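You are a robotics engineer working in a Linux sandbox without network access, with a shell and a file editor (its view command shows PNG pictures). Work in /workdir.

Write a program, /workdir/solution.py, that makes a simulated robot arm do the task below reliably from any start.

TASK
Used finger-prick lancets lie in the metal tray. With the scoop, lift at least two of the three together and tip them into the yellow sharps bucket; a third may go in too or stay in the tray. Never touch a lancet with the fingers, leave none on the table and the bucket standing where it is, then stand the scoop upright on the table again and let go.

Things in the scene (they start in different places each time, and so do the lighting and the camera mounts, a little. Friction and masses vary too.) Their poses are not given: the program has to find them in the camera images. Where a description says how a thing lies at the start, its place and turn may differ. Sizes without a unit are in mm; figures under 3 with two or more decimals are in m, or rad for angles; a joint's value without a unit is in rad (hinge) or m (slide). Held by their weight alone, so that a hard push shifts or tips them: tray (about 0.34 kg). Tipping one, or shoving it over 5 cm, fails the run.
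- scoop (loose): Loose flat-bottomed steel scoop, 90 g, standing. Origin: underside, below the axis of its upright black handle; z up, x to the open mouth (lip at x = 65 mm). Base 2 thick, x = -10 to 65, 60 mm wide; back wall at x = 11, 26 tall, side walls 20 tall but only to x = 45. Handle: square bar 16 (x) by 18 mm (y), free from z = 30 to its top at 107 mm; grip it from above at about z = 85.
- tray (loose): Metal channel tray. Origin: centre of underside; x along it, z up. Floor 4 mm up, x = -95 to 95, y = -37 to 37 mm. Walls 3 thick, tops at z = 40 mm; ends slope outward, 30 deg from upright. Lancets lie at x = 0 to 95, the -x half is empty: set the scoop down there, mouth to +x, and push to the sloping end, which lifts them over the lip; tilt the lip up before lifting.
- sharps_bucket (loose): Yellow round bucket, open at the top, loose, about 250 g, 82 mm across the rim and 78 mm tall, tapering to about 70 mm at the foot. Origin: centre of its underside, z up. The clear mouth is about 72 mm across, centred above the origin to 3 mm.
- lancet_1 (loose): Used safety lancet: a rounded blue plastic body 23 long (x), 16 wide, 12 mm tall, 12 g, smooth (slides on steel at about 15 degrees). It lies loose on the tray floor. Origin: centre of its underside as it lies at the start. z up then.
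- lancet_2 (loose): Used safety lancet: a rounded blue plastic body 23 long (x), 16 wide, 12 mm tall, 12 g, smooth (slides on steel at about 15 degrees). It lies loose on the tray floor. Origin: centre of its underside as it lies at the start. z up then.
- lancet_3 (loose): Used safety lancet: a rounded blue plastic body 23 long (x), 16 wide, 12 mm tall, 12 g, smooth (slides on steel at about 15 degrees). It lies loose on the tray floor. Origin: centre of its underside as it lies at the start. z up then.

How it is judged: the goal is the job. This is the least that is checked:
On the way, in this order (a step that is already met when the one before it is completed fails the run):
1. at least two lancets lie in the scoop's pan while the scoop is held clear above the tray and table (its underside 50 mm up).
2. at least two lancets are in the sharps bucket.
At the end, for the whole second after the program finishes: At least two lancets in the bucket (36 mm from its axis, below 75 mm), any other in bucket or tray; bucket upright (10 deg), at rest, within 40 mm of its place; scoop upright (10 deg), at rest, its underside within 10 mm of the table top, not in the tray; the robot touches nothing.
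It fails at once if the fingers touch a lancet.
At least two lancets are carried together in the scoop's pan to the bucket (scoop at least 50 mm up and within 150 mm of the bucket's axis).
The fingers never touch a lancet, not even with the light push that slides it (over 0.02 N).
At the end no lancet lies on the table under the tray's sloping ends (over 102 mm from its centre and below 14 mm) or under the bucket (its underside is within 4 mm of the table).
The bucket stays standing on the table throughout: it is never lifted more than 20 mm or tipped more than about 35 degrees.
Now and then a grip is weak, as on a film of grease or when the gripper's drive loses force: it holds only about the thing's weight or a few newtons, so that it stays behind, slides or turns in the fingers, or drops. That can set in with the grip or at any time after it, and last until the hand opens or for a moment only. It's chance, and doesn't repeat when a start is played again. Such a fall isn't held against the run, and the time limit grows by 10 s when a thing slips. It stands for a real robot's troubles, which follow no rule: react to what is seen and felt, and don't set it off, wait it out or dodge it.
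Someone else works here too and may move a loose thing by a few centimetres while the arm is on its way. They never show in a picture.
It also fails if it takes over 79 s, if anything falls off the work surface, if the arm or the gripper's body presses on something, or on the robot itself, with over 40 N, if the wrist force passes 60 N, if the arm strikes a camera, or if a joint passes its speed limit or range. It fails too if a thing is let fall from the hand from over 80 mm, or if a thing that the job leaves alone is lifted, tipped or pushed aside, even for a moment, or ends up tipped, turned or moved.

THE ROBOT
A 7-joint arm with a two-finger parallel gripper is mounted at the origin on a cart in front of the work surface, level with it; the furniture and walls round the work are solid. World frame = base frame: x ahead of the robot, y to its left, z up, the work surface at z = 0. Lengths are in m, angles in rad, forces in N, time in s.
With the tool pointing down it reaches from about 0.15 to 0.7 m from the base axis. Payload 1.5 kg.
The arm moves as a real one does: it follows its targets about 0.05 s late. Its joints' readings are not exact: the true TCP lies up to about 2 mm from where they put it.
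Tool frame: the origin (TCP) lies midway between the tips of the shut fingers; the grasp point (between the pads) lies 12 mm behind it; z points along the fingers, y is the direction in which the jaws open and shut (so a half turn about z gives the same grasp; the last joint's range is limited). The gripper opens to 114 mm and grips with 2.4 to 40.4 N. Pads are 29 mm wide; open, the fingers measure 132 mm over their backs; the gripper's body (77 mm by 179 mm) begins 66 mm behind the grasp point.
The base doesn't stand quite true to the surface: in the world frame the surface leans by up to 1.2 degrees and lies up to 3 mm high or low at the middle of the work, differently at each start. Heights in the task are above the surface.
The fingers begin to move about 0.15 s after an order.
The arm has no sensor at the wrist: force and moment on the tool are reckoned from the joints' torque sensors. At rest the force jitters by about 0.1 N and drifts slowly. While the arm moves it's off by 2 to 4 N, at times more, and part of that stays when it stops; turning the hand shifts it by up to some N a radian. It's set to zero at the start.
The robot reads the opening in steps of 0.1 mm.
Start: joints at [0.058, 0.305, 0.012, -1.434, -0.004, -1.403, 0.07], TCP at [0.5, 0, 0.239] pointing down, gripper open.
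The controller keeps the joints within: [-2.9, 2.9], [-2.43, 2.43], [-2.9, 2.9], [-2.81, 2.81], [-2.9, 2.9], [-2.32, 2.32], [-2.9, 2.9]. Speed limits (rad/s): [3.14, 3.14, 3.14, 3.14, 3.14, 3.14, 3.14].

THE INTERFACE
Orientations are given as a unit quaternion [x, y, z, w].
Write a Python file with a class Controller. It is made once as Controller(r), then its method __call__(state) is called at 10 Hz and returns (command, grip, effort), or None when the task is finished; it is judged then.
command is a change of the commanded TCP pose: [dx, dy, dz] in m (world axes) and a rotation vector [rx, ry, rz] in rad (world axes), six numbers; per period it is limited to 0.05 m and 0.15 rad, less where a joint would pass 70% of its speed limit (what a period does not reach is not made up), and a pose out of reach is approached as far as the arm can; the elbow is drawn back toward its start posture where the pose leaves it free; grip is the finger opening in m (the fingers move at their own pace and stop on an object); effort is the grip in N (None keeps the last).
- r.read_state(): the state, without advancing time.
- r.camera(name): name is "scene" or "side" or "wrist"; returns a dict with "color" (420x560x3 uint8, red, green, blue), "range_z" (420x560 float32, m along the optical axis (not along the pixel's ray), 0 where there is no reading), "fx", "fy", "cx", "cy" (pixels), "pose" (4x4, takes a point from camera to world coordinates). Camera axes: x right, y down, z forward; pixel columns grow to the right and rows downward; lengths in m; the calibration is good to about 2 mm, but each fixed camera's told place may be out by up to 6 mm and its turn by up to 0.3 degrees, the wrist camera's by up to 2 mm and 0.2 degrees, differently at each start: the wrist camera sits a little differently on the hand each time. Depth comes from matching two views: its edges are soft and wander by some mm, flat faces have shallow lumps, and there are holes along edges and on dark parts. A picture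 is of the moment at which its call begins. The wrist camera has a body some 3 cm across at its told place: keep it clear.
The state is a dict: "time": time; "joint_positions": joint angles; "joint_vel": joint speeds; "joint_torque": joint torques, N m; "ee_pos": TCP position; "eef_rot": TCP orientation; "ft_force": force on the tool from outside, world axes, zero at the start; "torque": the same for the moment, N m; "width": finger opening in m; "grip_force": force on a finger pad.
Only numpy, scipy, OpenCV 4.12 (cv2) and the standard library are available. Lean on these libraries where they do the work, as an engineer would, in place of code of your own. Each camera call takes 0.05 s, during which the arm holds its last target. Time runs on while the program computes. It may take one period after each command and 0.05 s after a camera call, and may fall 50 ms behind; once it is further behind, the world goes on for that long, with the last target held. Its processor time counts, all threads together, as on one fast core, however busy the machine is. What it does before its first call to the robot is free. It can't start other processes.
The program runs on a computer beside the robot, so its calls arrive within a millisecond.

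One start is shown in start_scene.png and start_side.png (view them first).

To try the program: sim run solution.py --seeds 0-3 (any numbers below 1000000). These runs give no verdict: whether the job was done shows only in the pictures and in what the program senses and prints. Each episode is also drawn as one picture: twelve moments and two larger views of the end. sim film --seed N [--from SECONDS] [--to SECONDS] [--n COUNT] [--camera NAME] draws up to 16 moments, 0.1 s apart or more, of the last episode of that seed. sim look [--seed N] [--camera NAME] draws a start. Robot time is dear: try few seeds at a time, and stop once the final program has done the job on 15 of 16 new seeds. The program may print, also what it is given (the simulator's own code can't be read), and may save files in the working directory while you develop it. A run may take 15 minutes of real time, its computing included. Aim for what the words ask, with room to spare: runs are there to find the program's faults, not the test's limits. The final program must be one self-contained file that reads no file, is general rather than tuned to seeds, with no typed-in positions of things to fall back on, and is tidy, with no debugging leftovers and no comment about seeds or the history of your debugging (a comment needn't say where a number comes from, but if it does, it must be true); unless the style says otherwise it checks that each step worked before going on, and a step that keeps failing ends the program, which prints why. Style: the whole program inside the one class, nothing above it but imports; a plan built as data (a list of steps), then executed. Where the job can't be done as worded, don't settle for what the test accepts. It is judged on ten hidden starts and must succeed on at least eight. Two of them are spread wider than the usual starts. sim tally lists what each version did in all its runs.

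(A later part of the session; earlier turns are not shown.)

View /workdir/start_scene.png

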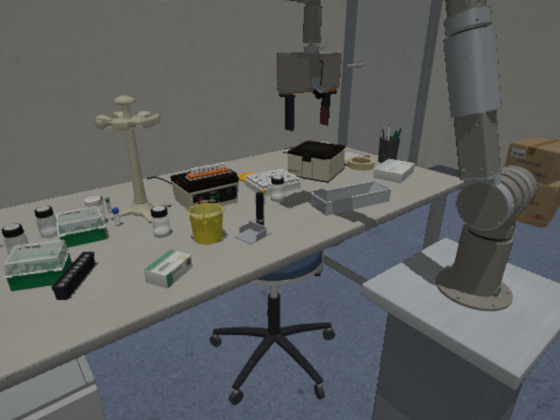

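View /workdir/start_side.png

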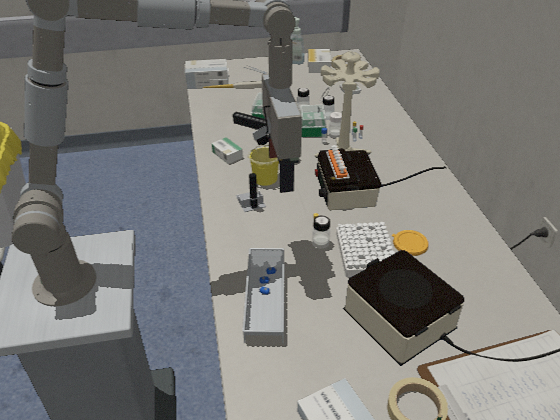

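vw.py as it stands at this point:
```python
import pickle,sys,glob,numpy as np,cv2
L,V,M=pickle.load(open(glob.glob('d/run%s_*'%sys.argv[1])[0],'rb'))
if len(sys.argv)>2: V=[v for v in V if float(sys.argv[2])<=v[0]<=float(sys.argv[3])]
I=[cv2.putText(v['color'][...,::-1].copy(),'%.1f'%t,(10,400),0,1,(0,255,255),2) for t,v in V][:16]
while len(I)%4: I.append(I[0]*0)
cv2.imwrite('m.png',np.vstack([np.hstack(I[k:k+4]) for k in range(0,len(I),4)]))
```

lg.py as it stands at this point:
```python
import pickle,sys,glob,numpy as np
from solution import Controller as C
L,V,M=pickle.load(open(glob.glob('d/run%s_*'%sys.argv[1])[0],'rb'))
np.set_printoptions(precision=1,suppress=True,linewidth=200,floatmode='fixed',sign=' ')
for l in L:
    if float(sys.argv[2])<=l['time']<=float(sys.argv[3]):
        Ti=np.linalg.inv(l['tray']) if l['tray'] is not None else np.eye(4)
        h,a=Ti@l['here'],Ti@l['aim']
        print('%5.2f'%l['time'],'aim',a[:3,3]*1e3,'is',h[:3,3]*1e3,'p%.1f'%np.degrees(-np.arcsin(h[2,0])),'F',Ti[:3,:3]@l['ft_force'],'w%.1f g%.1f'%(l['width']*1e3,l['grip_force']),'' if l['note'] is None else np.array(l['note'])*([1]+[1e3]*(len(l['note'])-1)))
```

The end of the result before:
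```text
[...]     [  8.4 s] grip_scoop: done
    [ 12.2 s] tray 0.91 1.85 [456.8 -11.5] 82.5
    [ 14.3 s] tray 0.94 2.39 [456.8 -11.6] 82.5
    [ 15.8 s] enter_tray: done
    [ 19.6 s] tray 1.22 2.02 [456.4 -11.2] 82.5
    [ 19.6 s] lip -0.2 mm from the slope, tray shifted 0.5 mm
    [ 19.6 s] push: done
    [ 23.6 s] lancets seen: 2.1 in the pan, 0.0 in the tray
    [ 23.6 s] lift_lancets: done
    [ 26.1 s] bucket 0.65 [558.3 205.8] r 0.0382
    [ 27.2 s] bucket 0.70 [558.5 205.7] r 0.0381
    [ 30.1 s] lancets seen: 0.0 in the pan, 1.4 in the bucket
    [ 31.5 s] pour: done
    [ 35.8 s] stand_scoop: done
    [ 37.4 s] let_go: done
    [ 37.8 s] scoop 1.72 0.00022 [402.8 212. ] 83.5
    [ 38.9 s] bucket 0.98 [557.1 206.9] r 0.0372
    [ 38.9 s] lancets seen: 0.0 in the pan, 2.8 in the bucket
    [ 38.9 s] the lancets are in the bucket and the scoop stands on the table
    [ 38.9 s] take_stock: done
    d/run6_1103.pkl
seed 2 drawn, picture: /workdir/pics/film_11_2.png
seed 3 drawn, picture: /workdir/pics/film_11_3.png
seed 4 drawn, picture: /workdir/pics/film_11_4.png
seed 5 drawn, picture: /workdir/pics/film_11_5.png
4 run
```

```bash
cd /workdir; python3 vw.py 5 20 50; cp m.png m2.png; python3 lg.py 5 17.5 33 | awk 'NR%2==0'; cat > hm.py <<'E'
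import pickle,sys,glob,numpy as np,cv2
I=[]
for n in sys.argv[1:]:
    L,V,M=pickle.load(open(glob.glob('d/run%s_*'%n)[0],'rb'))
    for t,m in M:
        if isinstance(m,tuple):
            H,T=m; h=cv2.applyColorMap(np.clip((H+.005)/.06*255,0,255).astype('u1'),cv2.COLORMAP_TURBO); h[H<-.1]=0; h[(H>-.1)&(np.abs(H)>.008)&(H<.012)]=255
            c=((T[:2,3]-(.15,-.7))/.004).astype(int); cv2.circle(h,(int(c[1]),int(c[0])),2,(255,0,255),-1)
            I.append(cv2.resize(h[::-1,::-1][10:120],None,fx=3,fy=3,interpolation=0))
cv2.imwrite('m.png',np.vstack(I))
E
python3 hm.py 5 6 7 8
```

View /workdir/m.png

View /workdir/m2.png

```text
17.71 aim [-14.0   0.0   7.0] is [-14.1  -0.6   7.9] p3.0 F [-0.1 -0.2 -2.4] w15.8 g40.0 
17.96 aim [-13.2  -0.5   7.0] is [-13.2  -0.5   7.5] p3.0 F [ 0.3 -0.5 -2.1] w15.8 g40.0 
18.44 aim [-13.2  -0.5   6.0] is [-13.2  -0.7   6.9] p3.1 F [-1.6 -1.1 -2.6] w15.8 g40.0 [3159.0   -0.1   -0.1]
18.69 aim [-13.2  -0.5   5.0] is [-13.3  -0.8   6.3] p3.1 F [-0.2 -0.5 -3.0] w15.8 g40.0 
18.94 aim [-13.2  -0.5   4.0] is [-13.4  -1.0   5.8] p3.1 F [-0.2 -1.0 -2.6] w15.8 g40.0 
19.14 aim [-13.2  -0.5   3.0] is [-13.4  -1.1   5.2] p3.1 F [-0.5  0.1 -2.3] w15.8 g40.0 [3159.0   -0.1   -0.1]
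19.39 aim [-13.2  -0.5   2.0] is [-13.4  -1.0   3.8] p3.1 F [-1.2  0.8  0.2] w15.8 g40.0 
19.64 aim [-12.9  -0.5   4.0] is [-13.5  -1.0   3.6] p3.1 F [-1.7  0.1  2.1] w15.8 g40.0 
19.84 aim [-10.3  -0.5   4.2] is [-13.5  -0.9   3.6] p3.1 F [-0.8 -0.2  2.7] w15.8 g40.0 [3156.0   -0.3   -0.3]
20.09 aim [-5.4 -0.5  4.4] is [-13.5  -0.8   3.6] p3.2 F [-1.7  0.8  2.6] w15.8 g40.0 
20.34 aim [ 1.8 -0.4  4.5] is [-3.2  0.5  3.7] p3.0 F [-0.9  2.2  0.2] w15.8 g40.0 
20.54 aim [10.8 -0.4  4.5] is [ 4.9  0.4  3.8] p3.0 F [-2.5 -0.0 -2.0] w15.8 g40.0 [3156.0   -0.1   -0.1]
20.79 aim [21.2 -0.4  4.5] is [14.6 -0.6  4.4] p3.0 F [-1.5 -0.2 -4.3] w15.8 g40.0 
21.04 aim [32.6 -0.3  4.5] is [23.7 -2.0  4.9] p3.1 F [-0.3  0.3 -1.7] w15.8 g40.0 
21.24 aim [44.4 -0.2  4.5] is [ 35.9   0.5   4.9] p3.0 F [-1.7  1.1 -2.6] w15.8 g40.0 [3160.0   -0.1   -0.2]
21.49 aim [56.0 -0.2  4.5] is [45.7 -1.2  5.1] p3.1 F [-0.7 -0.7 -2.6] w15.8 g40.0 
21.74 aim [67.0 -0.1  4.5] is [58.7 -1.9  5.0] p3.1 F [ 0.4 -0.4 -2.1] w15.8 g40.0 
21.94 aim [76.7 -0.1  4.5] is [ 70.7   0.8   4.9] p3.0 F [-1.5  0.3 -2.2] w15.8 g40.0 [3162.0   -0.2   -0.2]
22.19 aim [84.9 -0.1  4.5] is [77.5 -0.6  5.0] p3.0 F [-0.9 -0.0 -1.7] w15.8 g40.0 
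22.44 aim [91.0 -0.0  4.5] is [86.5 -0.9  5.0] p3.0 F [-0.3  0.9 -3.0] w15.8 g40.0 
22.64 aim [94.7 -0.0  4.5] is [92.4 -0.7  4.9] p3.0 F [-1.7 -0.0 -3.1] w15.8 g40.0 [1843.0   -0.1   -0.1]
22.89 aim [ 96.0   0.0   4.5] is [94.4 -0.3  5.0] p3.0 F [-0.8 -0.6 -2.7] w15.8 g40.0 
23.14 aim [ 96.0   0.0   4.5] is [95.8 -0.5  5.0] p3.0 F [-1.0 -0.7 -2.9] w15.8 g40.0 
23.34 aim [96.1 -0.2  5.2] is [95.6 -0.6  5.5] p3.0 F [-1.1 -1.7 -2.9] w15.8 g40.0 [1607.0   -0.0   -0.1]
23.87 aim [97.4 -0.2  7.5] is [ 96.6   1.1   5.7] p2.4 F [-1.9 -0.3 -2.3] w15.8 g40.0 
24.12 aim [99.9 -0.2 11.8] is [ 99.1   1.1  10.6] p-0.1 F [ 0.7  0.4 -3.7] w15.8 g40.0 
24.32 aim [103.2  -0.1  17.3] is [102.6  -0.8  15.5] p-3.9 F [ 0.7  0.1 -2.5] w15.8 g40.0 [1554.0   -0.2   -0.1]
24.57 aim [106.8  -0.1  23.4] is [106.5  -0.5  20.8] p-8.8 F [ 0.7 -0.2 -2.6] w15.8 g40.0 
24.82 aim [110.0  -0.0  28.9] is [ 103.6    1.1   25.8] p-13.4 F [ 1.2  0.0 -2.4] w15.8 g40.0 
25.02 aim [112.5  -0.0  33.2] is [ 110.9    0.2   30.6] p-18.0 F [ 0.2  0.5 -2.2] w15.8 g40.0 [1583.0   -0.1   -0.2]
25.27 aim [113.9  -0.0  35.5] is [ 110.5    0.4   34.3] p-21.3 F [-0.9  0.9 -2.9] w15.8 g40.0 
25.52 aim [114.1  -0.0  35.8] is [114.1  -0.1  36.0] p-22.8 F [-1.0  0.6 -3.1] w15.8 g40.0 
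25.72 aim [113.1  -0.0  36.4] is [116.3  -0.7  36.5] p-23.0 F [-1.9  0.3 -0.9] w15.8 g40.0 [1595.0   -0.0   -0.2]
25.97 aim [105.4  -0.0  41.3] is [114.0  -0.2  36.7] p-22.8 F [ 0.0 -1.6 -5.0] w15.8 g40.0 
26.22 aim [91.8 -0.0 50.0] is [ 101.4    0.9   42.0] p-21.3 F [ 1.1  1.1 -4.6] w15.8 g40.0 
26.42 aim [ 75.4   0.0  60.6] is [87.5 -0.2 53.0] p-18.8 F [-0.2 -1.0 -3.4] w15.8 g40.0 [1609.0   -0.1   -0.1]
26.67 aim [ 59.9   0.0  70.4] is [71.4 -0.4 63.8] p-16.1 F [-0.5 -0.8 -2.9] w15.8 g40.0 
26.92 aim [ 49.0   0.0  77.5] is [ 56.9   0.4  73.0] p-13.9 F [ 0.2  0.3 -4.0] w15.8 g40.0 
27.12 aim [ 45.0   0.0  80.0] is [47.3 -0.4 79.2] p-12.3 F [ 0.5  0.2 -3.3] w15.8 g40.0 [1598.0   -0.1   -0.1]
27.37 aim [ 45.0   0.0  80.0] is [45.0 -0.2 80.5] p-12.0 F [-1.8  0.8 -3.7] w15.8 g40.0 
27.67 aim [45.1 -0.0 97.7] is [ 45.3   0.6  82.5] p-12.0 F [-1.7  0.8 -4.0] w15.8 g40.0 
27.87 aim [ 45.1  -0.0 115.5] is [ 45.0  -0.6 105.3] p-11.9 F [-2.3 -1.1 -2.9] w15.8 g40.0 [1595.0   -0.0   -0.1]
28.12 aim [  54.5    0.1  115.5] is [ 45.5  -0.5 116.6] p-11.9 F [-1.0  0.4 -3.2] w15.8 g40.0 
28.37 aim [  81.4    0.5  115.5] is [ 55.3  -0.6 116.5] p-11.7 F [-1.8 -0.5 -3.6] w15.8 g40.0 
28.57 aim [ 121.7    1.1  115.6] is [  89.8    0.3  116.4] p-11.9 F [-1.6 -0.4 -2.3] w15.8 g40.0 [1575.0   -0.2   -0.2]
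28.82 aim [ 169.3    1.8  115.6] is [ 129.2    2.5  115.6] p-11.6 F [-1.3  1.0 -5.0] w15.8 g40.0 
29.07 aim [ 216.8    2.5  115.6] is [ 179.9    1.2  115.4] p-11.6 F [-2.3 -1.1 -4.6] w15.8 g40.0 
29.27 aim [ 257.1    3.0  115.6] is [ 230.4    1.8  116.4] p-12.0 F [-1.3  0.3 -1.8] w15.8 g40.0 [1144.0   -0.1   -0.2]
29.52 aim [ 284.0    3.4  115.6] is [ 260.4    1.6  115.9] p-11.8 F [-1.4  0.4 -2.5] w15.8 g40.0 
29.77 aim [ 293.5    3.5  115.6] is [ 284.9    3.4  115.4] p-11.6 F [-1.2  0.6 -2.7] w15.8 g40.0 
29.97 aim [ 293.5    3.5  115.6] is [ 292.3    3.3  115.9] p-11.9 F [-0.7 -0.0 -3.7] w15.8 g40.0 [1179.0   -0.1   -0.2]
30.22 aim [ 293.5    3.5  115.6] is [ 293.3    4.3  115.7] p-11.8 F [-0.9 -0.5 -3.4] w15.8 g40.0 
30.47 aim [ 291.3    3.6  116.2] is [ 291.3    3.7  117.1] p-12.0 F [-1.9 -0.4 -4.0] w15.8 g40.0 
30.72 aim [ 291.8    3.4  109.3] is [ 290.6    4.1  115.0] p-10.5 F [-0.6  0.5 -1.5] w15.8 g40.0 [1176.0   -0.1   -0.1]
30.97 aim [ 292.5    3.0   98.9] is [ 292.2    2.9  107.9] p-6.0 F [-1.9  0.3 -2.1] w15.8 g40.0 
31.22 aim [ 293.1    2.6   89.6] is [ 297.2    3.7   97.5] p-0.0 F [-1.7  0.2 -2.7] w15.8 g40.0 
31.42 aim [ 293.4    2.5   86.0] is [ 301.8    2.8   89.2] p4.1 F [-1.8  0.2 -3.0] w15.8 g40.0 [745.0  -0.1  -0.0]
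31.72 aim [ 293.3    2.5   85.9] is [ 294.1    1.7   86.4] p5.9 F [-1.2  0.0 -2.4] w15.8 g40.0 
31.97 aim [ 293.3    2.5   85.7] is [ 295.2    2.1   86.0] p7.3 F [-0.5 -1.4 -4.0] w15.8 g40.0 
32.17 aim [ 293.4    2.5   85.3] is [ 295.4    2.0   85.7] p10.3 F [-0.7  0.6 -3.8] w15.8 g40.0 [1149.0   -0.1   -0.1]
32.42 aim [ 293.4    2.4   84.9] is [ 293.4    1.7   85.6] p14.7 F [-1.2  0.0 -1.1] w15.8 g40.0 
32.67 aim [ 293.4    2.4   84.5] is [ 295.8    2.3   85.4] p19.9 F [-2.1  0.1 -1.0] w15.8 g40.0 
32.87 aim [ 293.5    2.4   84.0] is [ 295.7    1.5   84.5] p25.3 F [-1.3 -0.2 -3.5] w15.8 g40.0 [3160.0   -0.1   -0.2]
```

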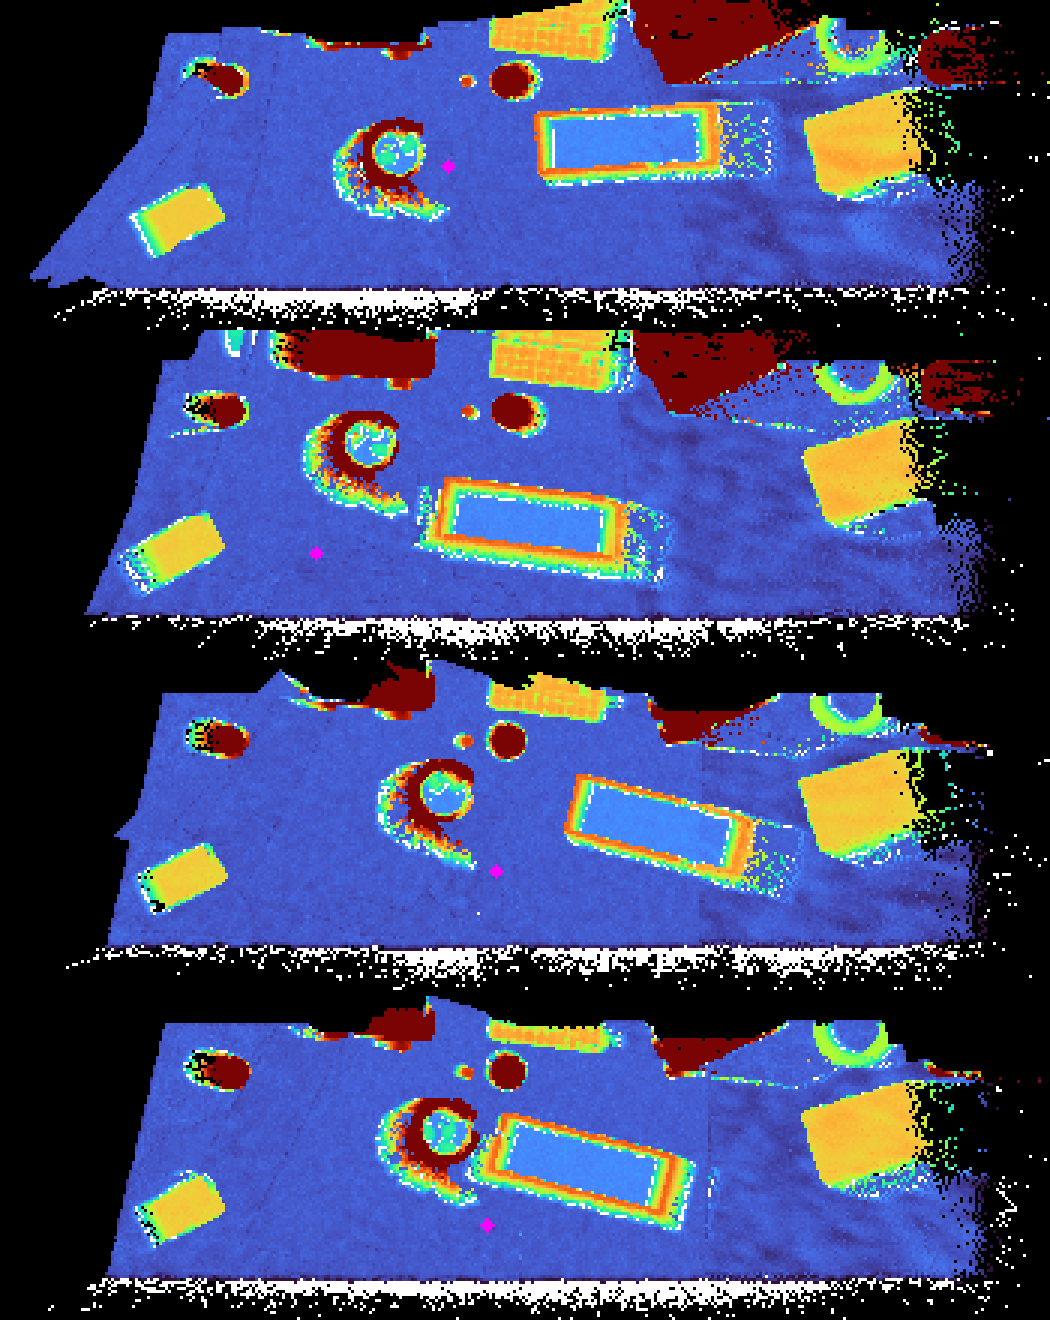

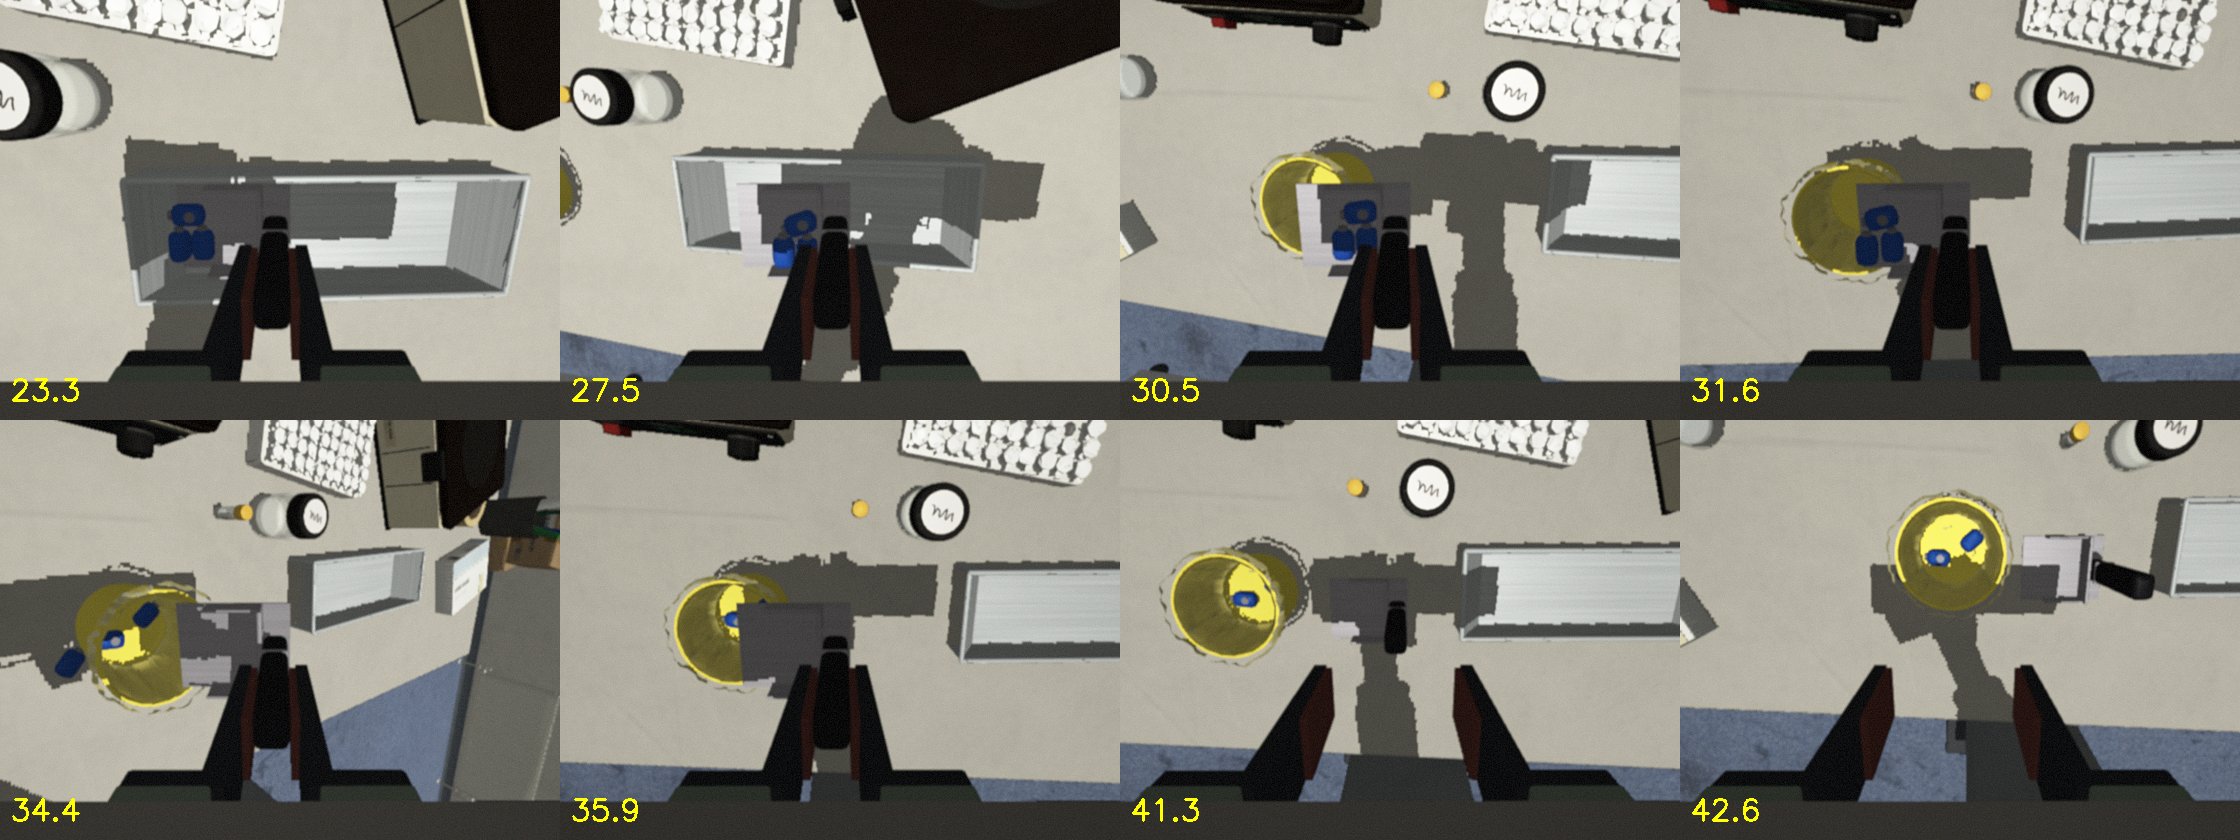

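```bash
cd /workdir; sim film --seed 3 --from 32.2 --to 35.2 --n 16 --camera wrist
```

View /workdir/pics/film_11_3.png

```text
picture: /workdir/pics/part_0_3.png
```

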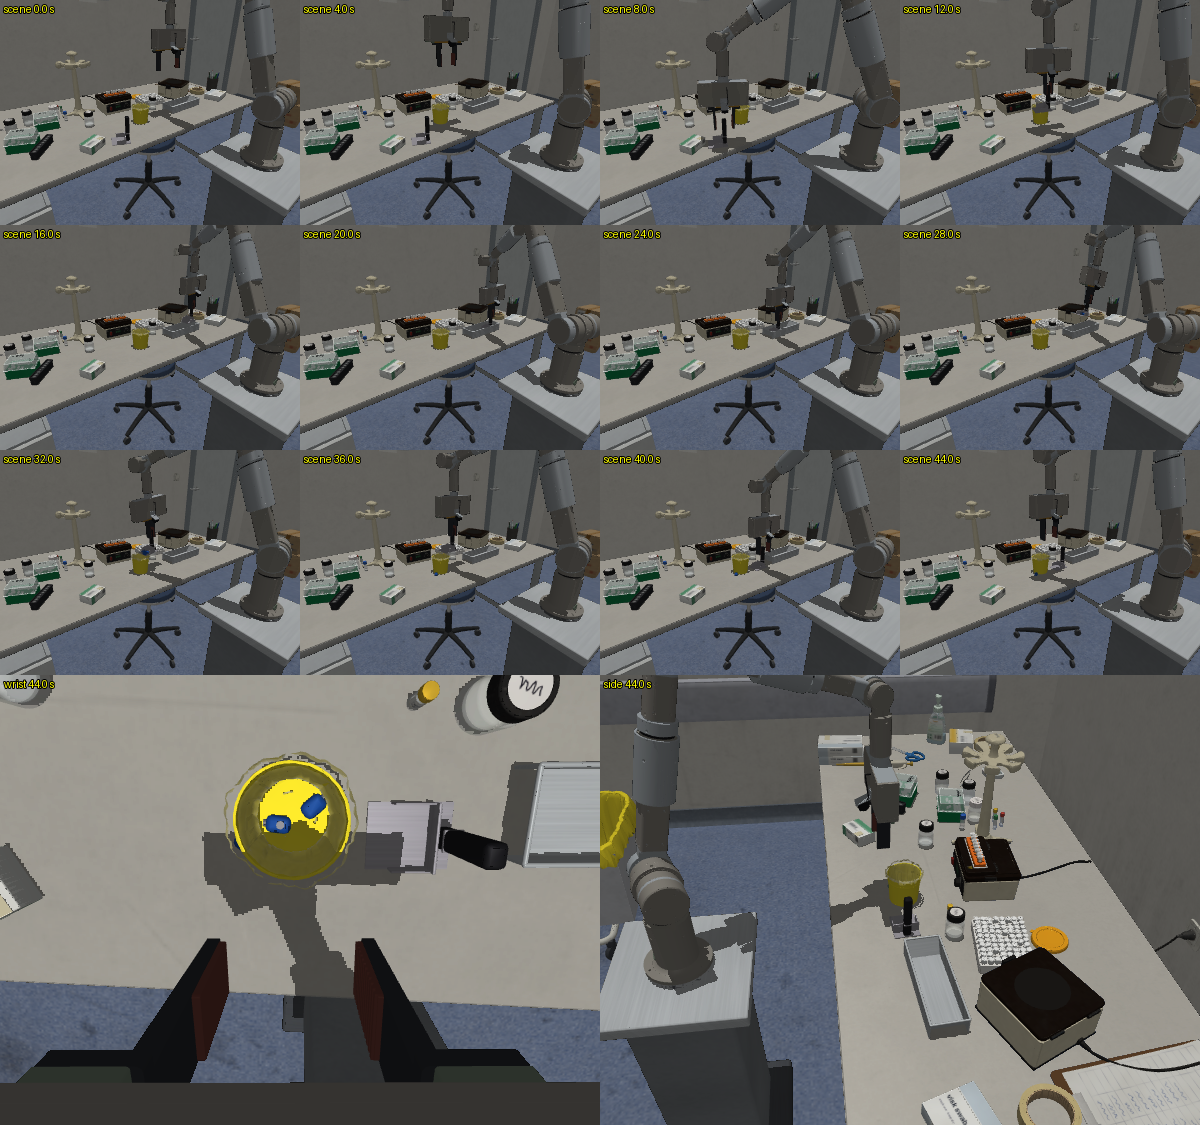

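View /workdir/pics/part_0_3.png

```bash
cd /workdir; sim film --seed 3 --from 31.5 --to 33.0 --n 16 --camera wrist; python3 lg.py 5 30.3 33.2
```

View /workdir/pics/part_1_3.png

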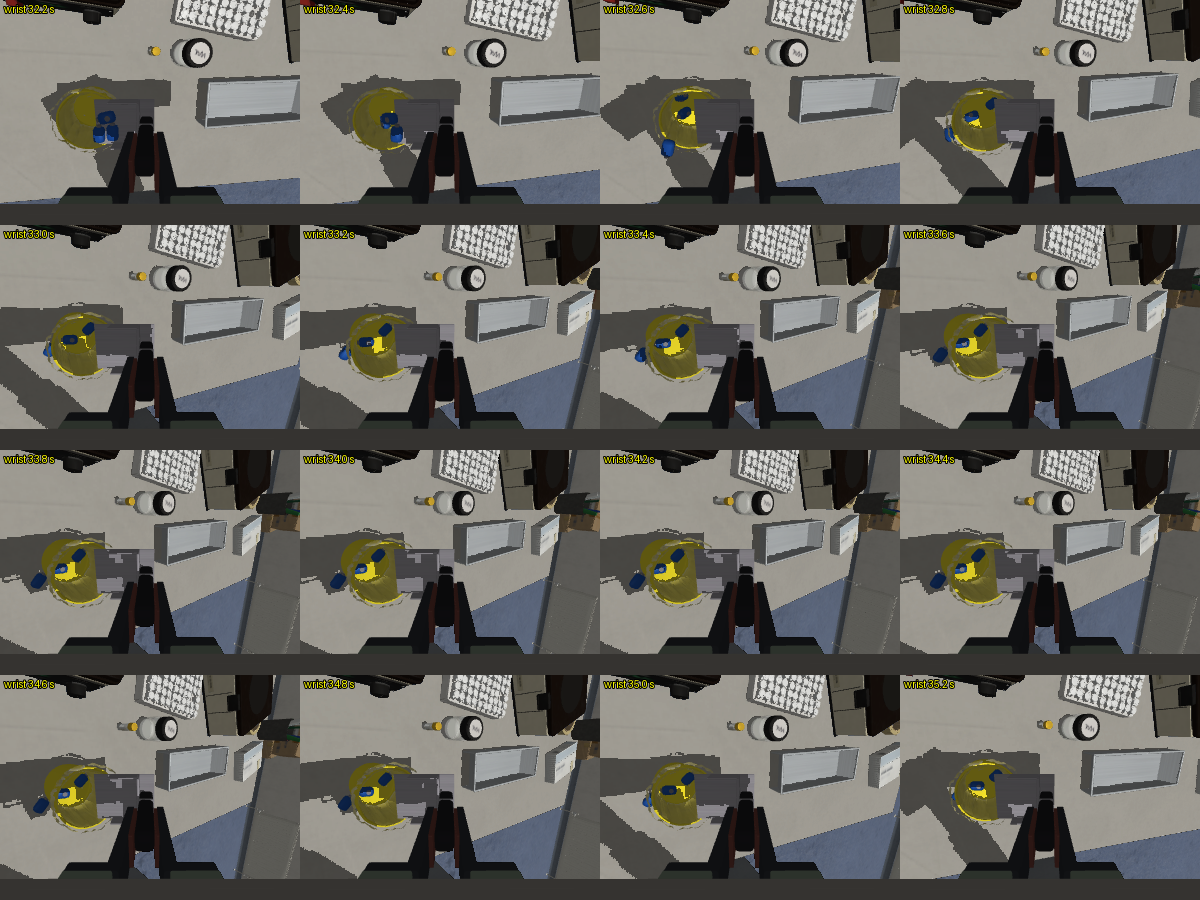

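```text
picture: /workdir/pics/part_1_3.png
30.32 aim [ 293.5    3.5  115.6] is [ 291.8    3.5  115.9] p-11.9 F [-1.7 -0.9 -3.8] w15.8 g40.0 [1181.0   -0.0   -0.2]
30.47 aim [ 291.3    3.6  116.2] is [ 291.3    3.7  117.1] p-12.0 F [-1.9 -0.4 -4.0] w15.8 g40.0 
30.62 aim [ 291.5    3.5  113.5] is [ 292.4    4.4  116.8] p-11.7 F [-1.2  0.4 -3.5] w15.8 g40.0 
30.72 aim [ 291.8    3.4  109.3] is [ 290.6    4.1  115.0] p-10.5 F [-0.6  0.5 -1.5] w15.8 g40.0 [1176.0   -0.1   -0.1]
30.87 aim [ 292.1    3.2  104.3] is [ 294.0    2.8  112.5] p-8.8 F [-2.0 -0.3 -2.7] w15.8 g40.0 
30.97 aim [ 292.5    3.0   98.9] is [ 292.2    2.9  107.9] p-6.0 F [-1.9  0.3 -2.1] w15.8 g40.0 
31.07 aim [ 292.9    2.8   93.8] is [ 295.8    3.9  103.0] p-3.3 F [-1.7 -1.1 -3.6] w15.8 g40.0 [1158.0   -0.1   -0.3]
31.22 aim [ 293.1    2.6   89.6] is [ 297.2    3.7   97.5] p-0.0 F [-1.7  0.2 -2.7] w15.8 g40.0 
31.32 aim [ 293.3    2.6   86.9] is [ 294.0    1.9   93.0] p2.5 F [-3.0  0.1 -2.1] w15.8 g40.0 
31.42 aim [ 293.4    2.5   86.0] is [ 301.8    2.8   89.2] p4.1 F [-1.8  0.2 -3.0] w15.8 g40.0 [745.0  -0.1  -0.0]
31.57 aim [ 293.3    2.5   85.9] is [ 298.2    2.4   87.3] p5.4 F [-1.6 -0.2 -1.6] w15.8 g40.0 
31.72 aim [ 293.3    2.5   85.9] is [ 294.1    1.7   86.4] p5.9 F [-1.2  0.0 -2.4] w15.8 g40.0 
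31.82 aim [ 293.3    2.5   85.8] is [ 294.1    1.7   86.3] p6.4 F [-0.9  1.0 -2.3] w15.8 g40.0 [1094.0   -0.1   -0.1]
31.97 aim [ 293.3    2.5   85.7] is [ 295.2    2.1   86.0] p7.3 F [-0.5 -1.4 -4.0] w15.8 g40.0 
32.07 aim [ 293.3    2.5   85.5] is [ 294.2    1.9   85.9] p8.6 F [-0.9  0.4 -4.0] w15.8 g40.0 
32.17 aim [ 293.4    2.5   85.3] is [ 295.4    2.0   85.7] p10.3 F [-0.7  0.6 -3.8] w15.8 g40.0 [1149.0   -0.1   -0.1]
32.32 aim [ 293.4    2.4   85.1] is [ 297.2    2.8   85.6] p12.4 F [-2.3  0.4 -2.5] w15.8 g40.0 
32.42 aim [ 293.4    2.4   84.9] is [ 293.4    1.7   85.6] p14.7 F [-1.2  0.0 -1.1] w15.8 g40.0 
32.52 aim [ 293.4    2.4   84.7] is [ 295.5    1.6   85.2] p17.0 F [-1.0  0.2 -2.9] w15.8 g40.0 [3163.0   -0.1   -0.2]
32.67 aim [ 293.4    2.4   84.5] is [ 295.8    2.3   85.4] p19.9 F [-2.1  0.1 -1.0] w15.8 g40.0 
32.77 aim [ 293.4    2.4   84.2] is [ 293.1    1.4   85.1] p22.6 F [-2.5  0.7 -3.6] w15.8 g40.0 
32.87 aim [ 293.5    2.4   84.0] is [ 295.7    1.5   84.5] p25.3 F [-1.3 -0.2 -3.5] w15.8 g40.0 [3160.0   -0.1   -0.2]
33.02 aim [ 293.5    2.4   83.8] is [ 294.8    2.0   85.1] p28.3 F [-0.7  0.6 -1.1] w15.8 g40.0 
33.12 aim [ 293.5    2.4   83.6] is [ 293.1    1.3   84.3] p30.8 F [-0.3  0.7 -2.6] w15.8 g40.0
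```

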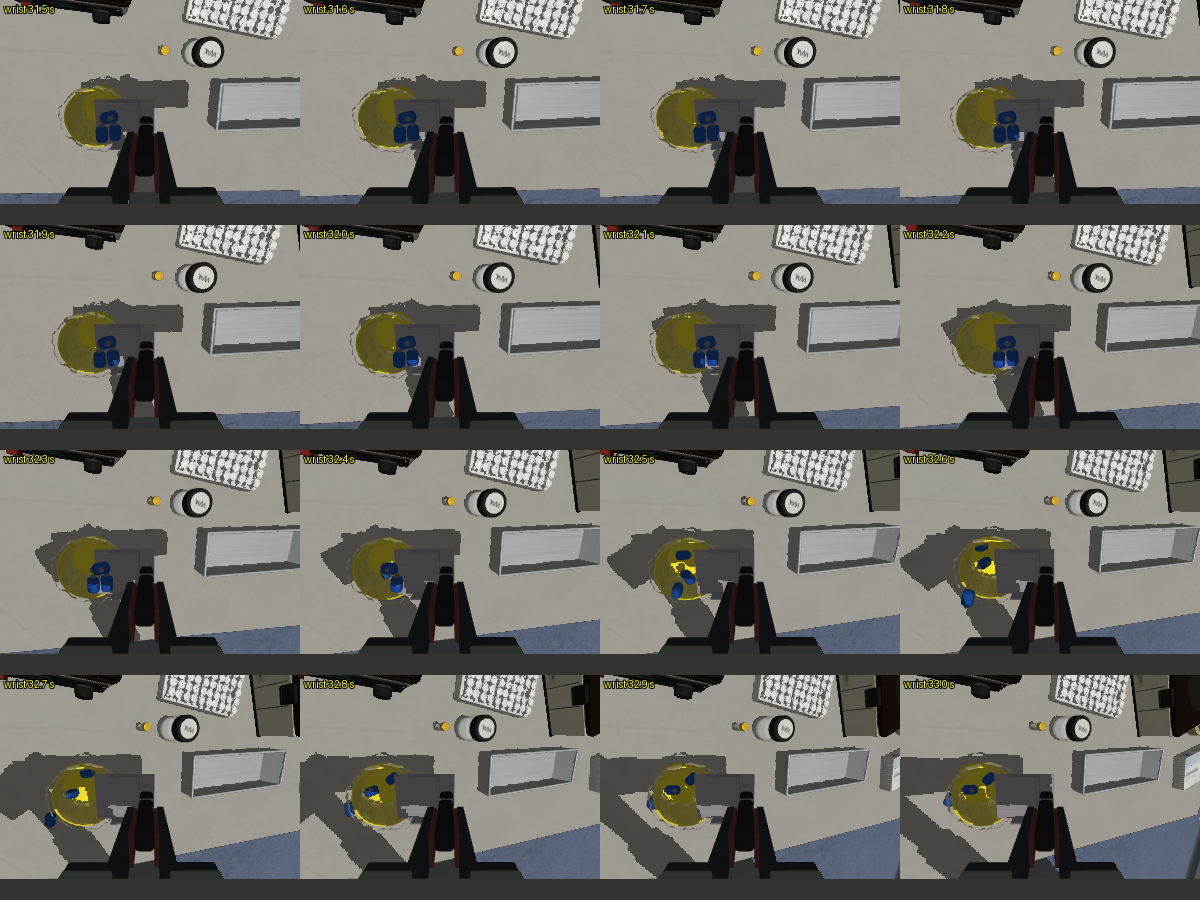

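```bash
cd /workdir; sim film --seed 3 --from 32.3 --to 32.6 --n 4 --camera wrist; sim film --seed 3 --from 32.3 --to 32.6 --n 4 --camera side;sim film --seed 3 --from 32.3 --to 32.6 --n 4 --camera scene; python3 -c "
import cv2,numpy as np
o=[]
for k,(u,v) in zip((2,3,4),((.31,.53),(.51,.42),(.47,.5))):
    a=cv2.imread(f'pics/part_{k}_3.png'); print(a.shape)
    n=4 if a.shape[1]/a.shape[0]>3 else 2
    w=a.shape[1]//n;h=w*3//4; r=w//(6 if k==2 else 12)
    T=[a[(i//n)*h:(i//n+1)*h,(i%n)*w:(i%n+1)*w] for i in range(4)]
    o.append(np.hstack([cv2.resize(t[int(v*h)-r:int(v*h)+r,int(u*w)-r:int(u*w)+r],(450,450),interpolation=2) for t in T]))
cv2.imwrite('m.png',np.vstack(o))"
```

View /workdir/m.png

```text
picture: /workdir/pics/part_2_3.png
picture: /workdir/pics/part_3_3.png
picture: /workdir/pics/part_4_3.png
(900, 1200, 3)
(900, 1200, 3)
(900, 1200, 3)
```

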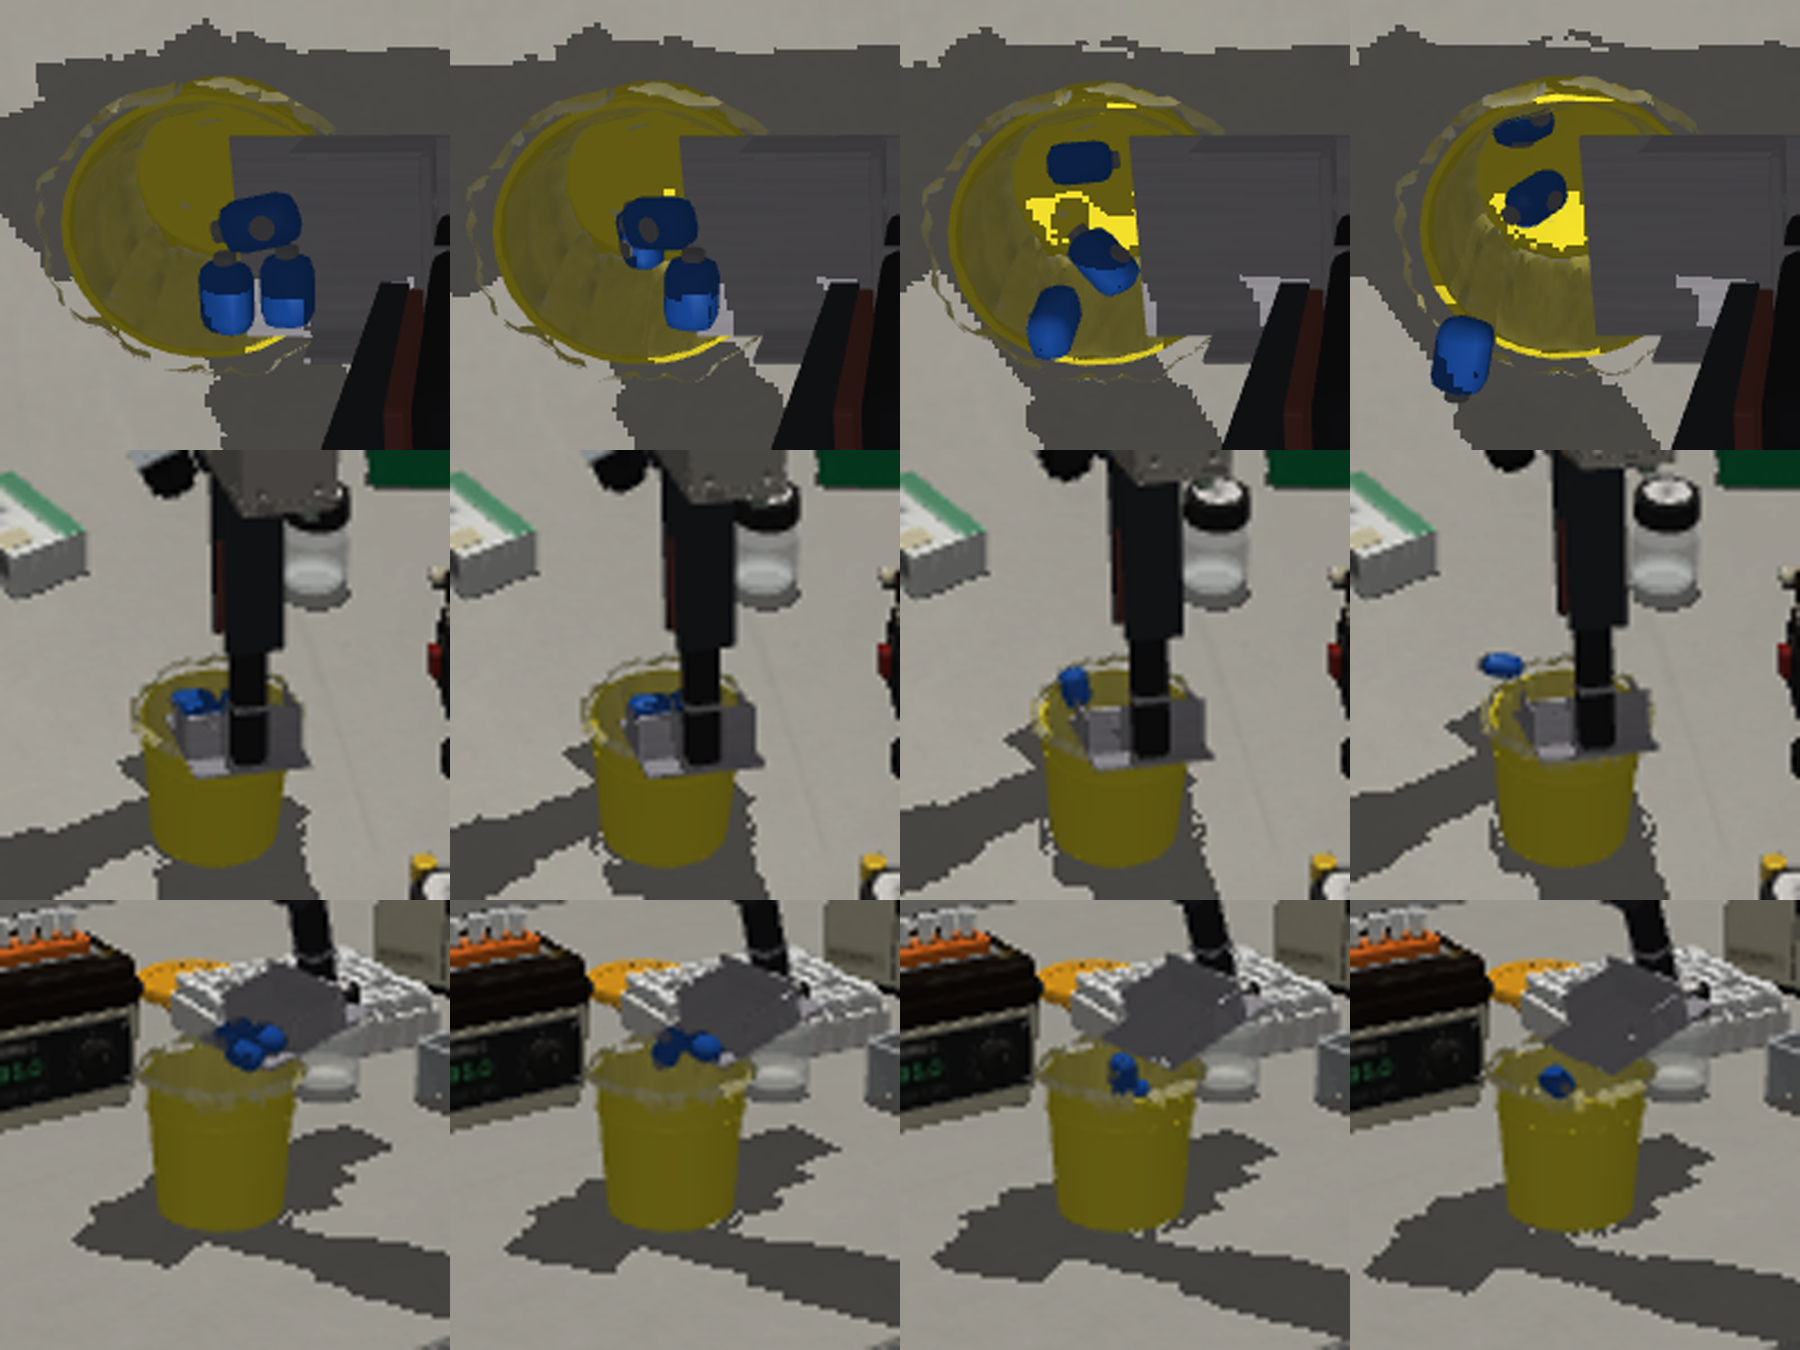

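```bash
cd /workdir; cat > fl.py <<'E'
import subprocess,sys,cv2,numpy as np
rows=[]
for a in sys.argv[1:]:
    s,t=a.split(':'); t=float(t); row=[]
    for k in range(3):
        p=subprocess.run(f'sim film --seed {s} --from {t+.4*k:.2f} --to {t+.4*k+.3:.2f} --n 4 --camera wrist',shell=True,capture_output=True,text=True).stdout.split()[-1]
        im=cv2.imread(p)
        for i in range(4):
            T=im[(i//2)*450:(i//2+1)*450,(i%2)*600:(i%2+1)*600]
            row.append(cv2.putText(cv2.resize(T[150:320,100:280],(180,170)),'%s %.1f'%(s,t+.4*k+.1*i),(2,14),0,.5,(0,0,255)))
    rows.append(np.hstack(row))
cv2.imwrite('m.png',np.vstack(rows))
E
python3 fl.py 0:31.7 1:31.4 2:30.0 3:32.2 4:30.4 5:27.8
```

View /workdir/m.png

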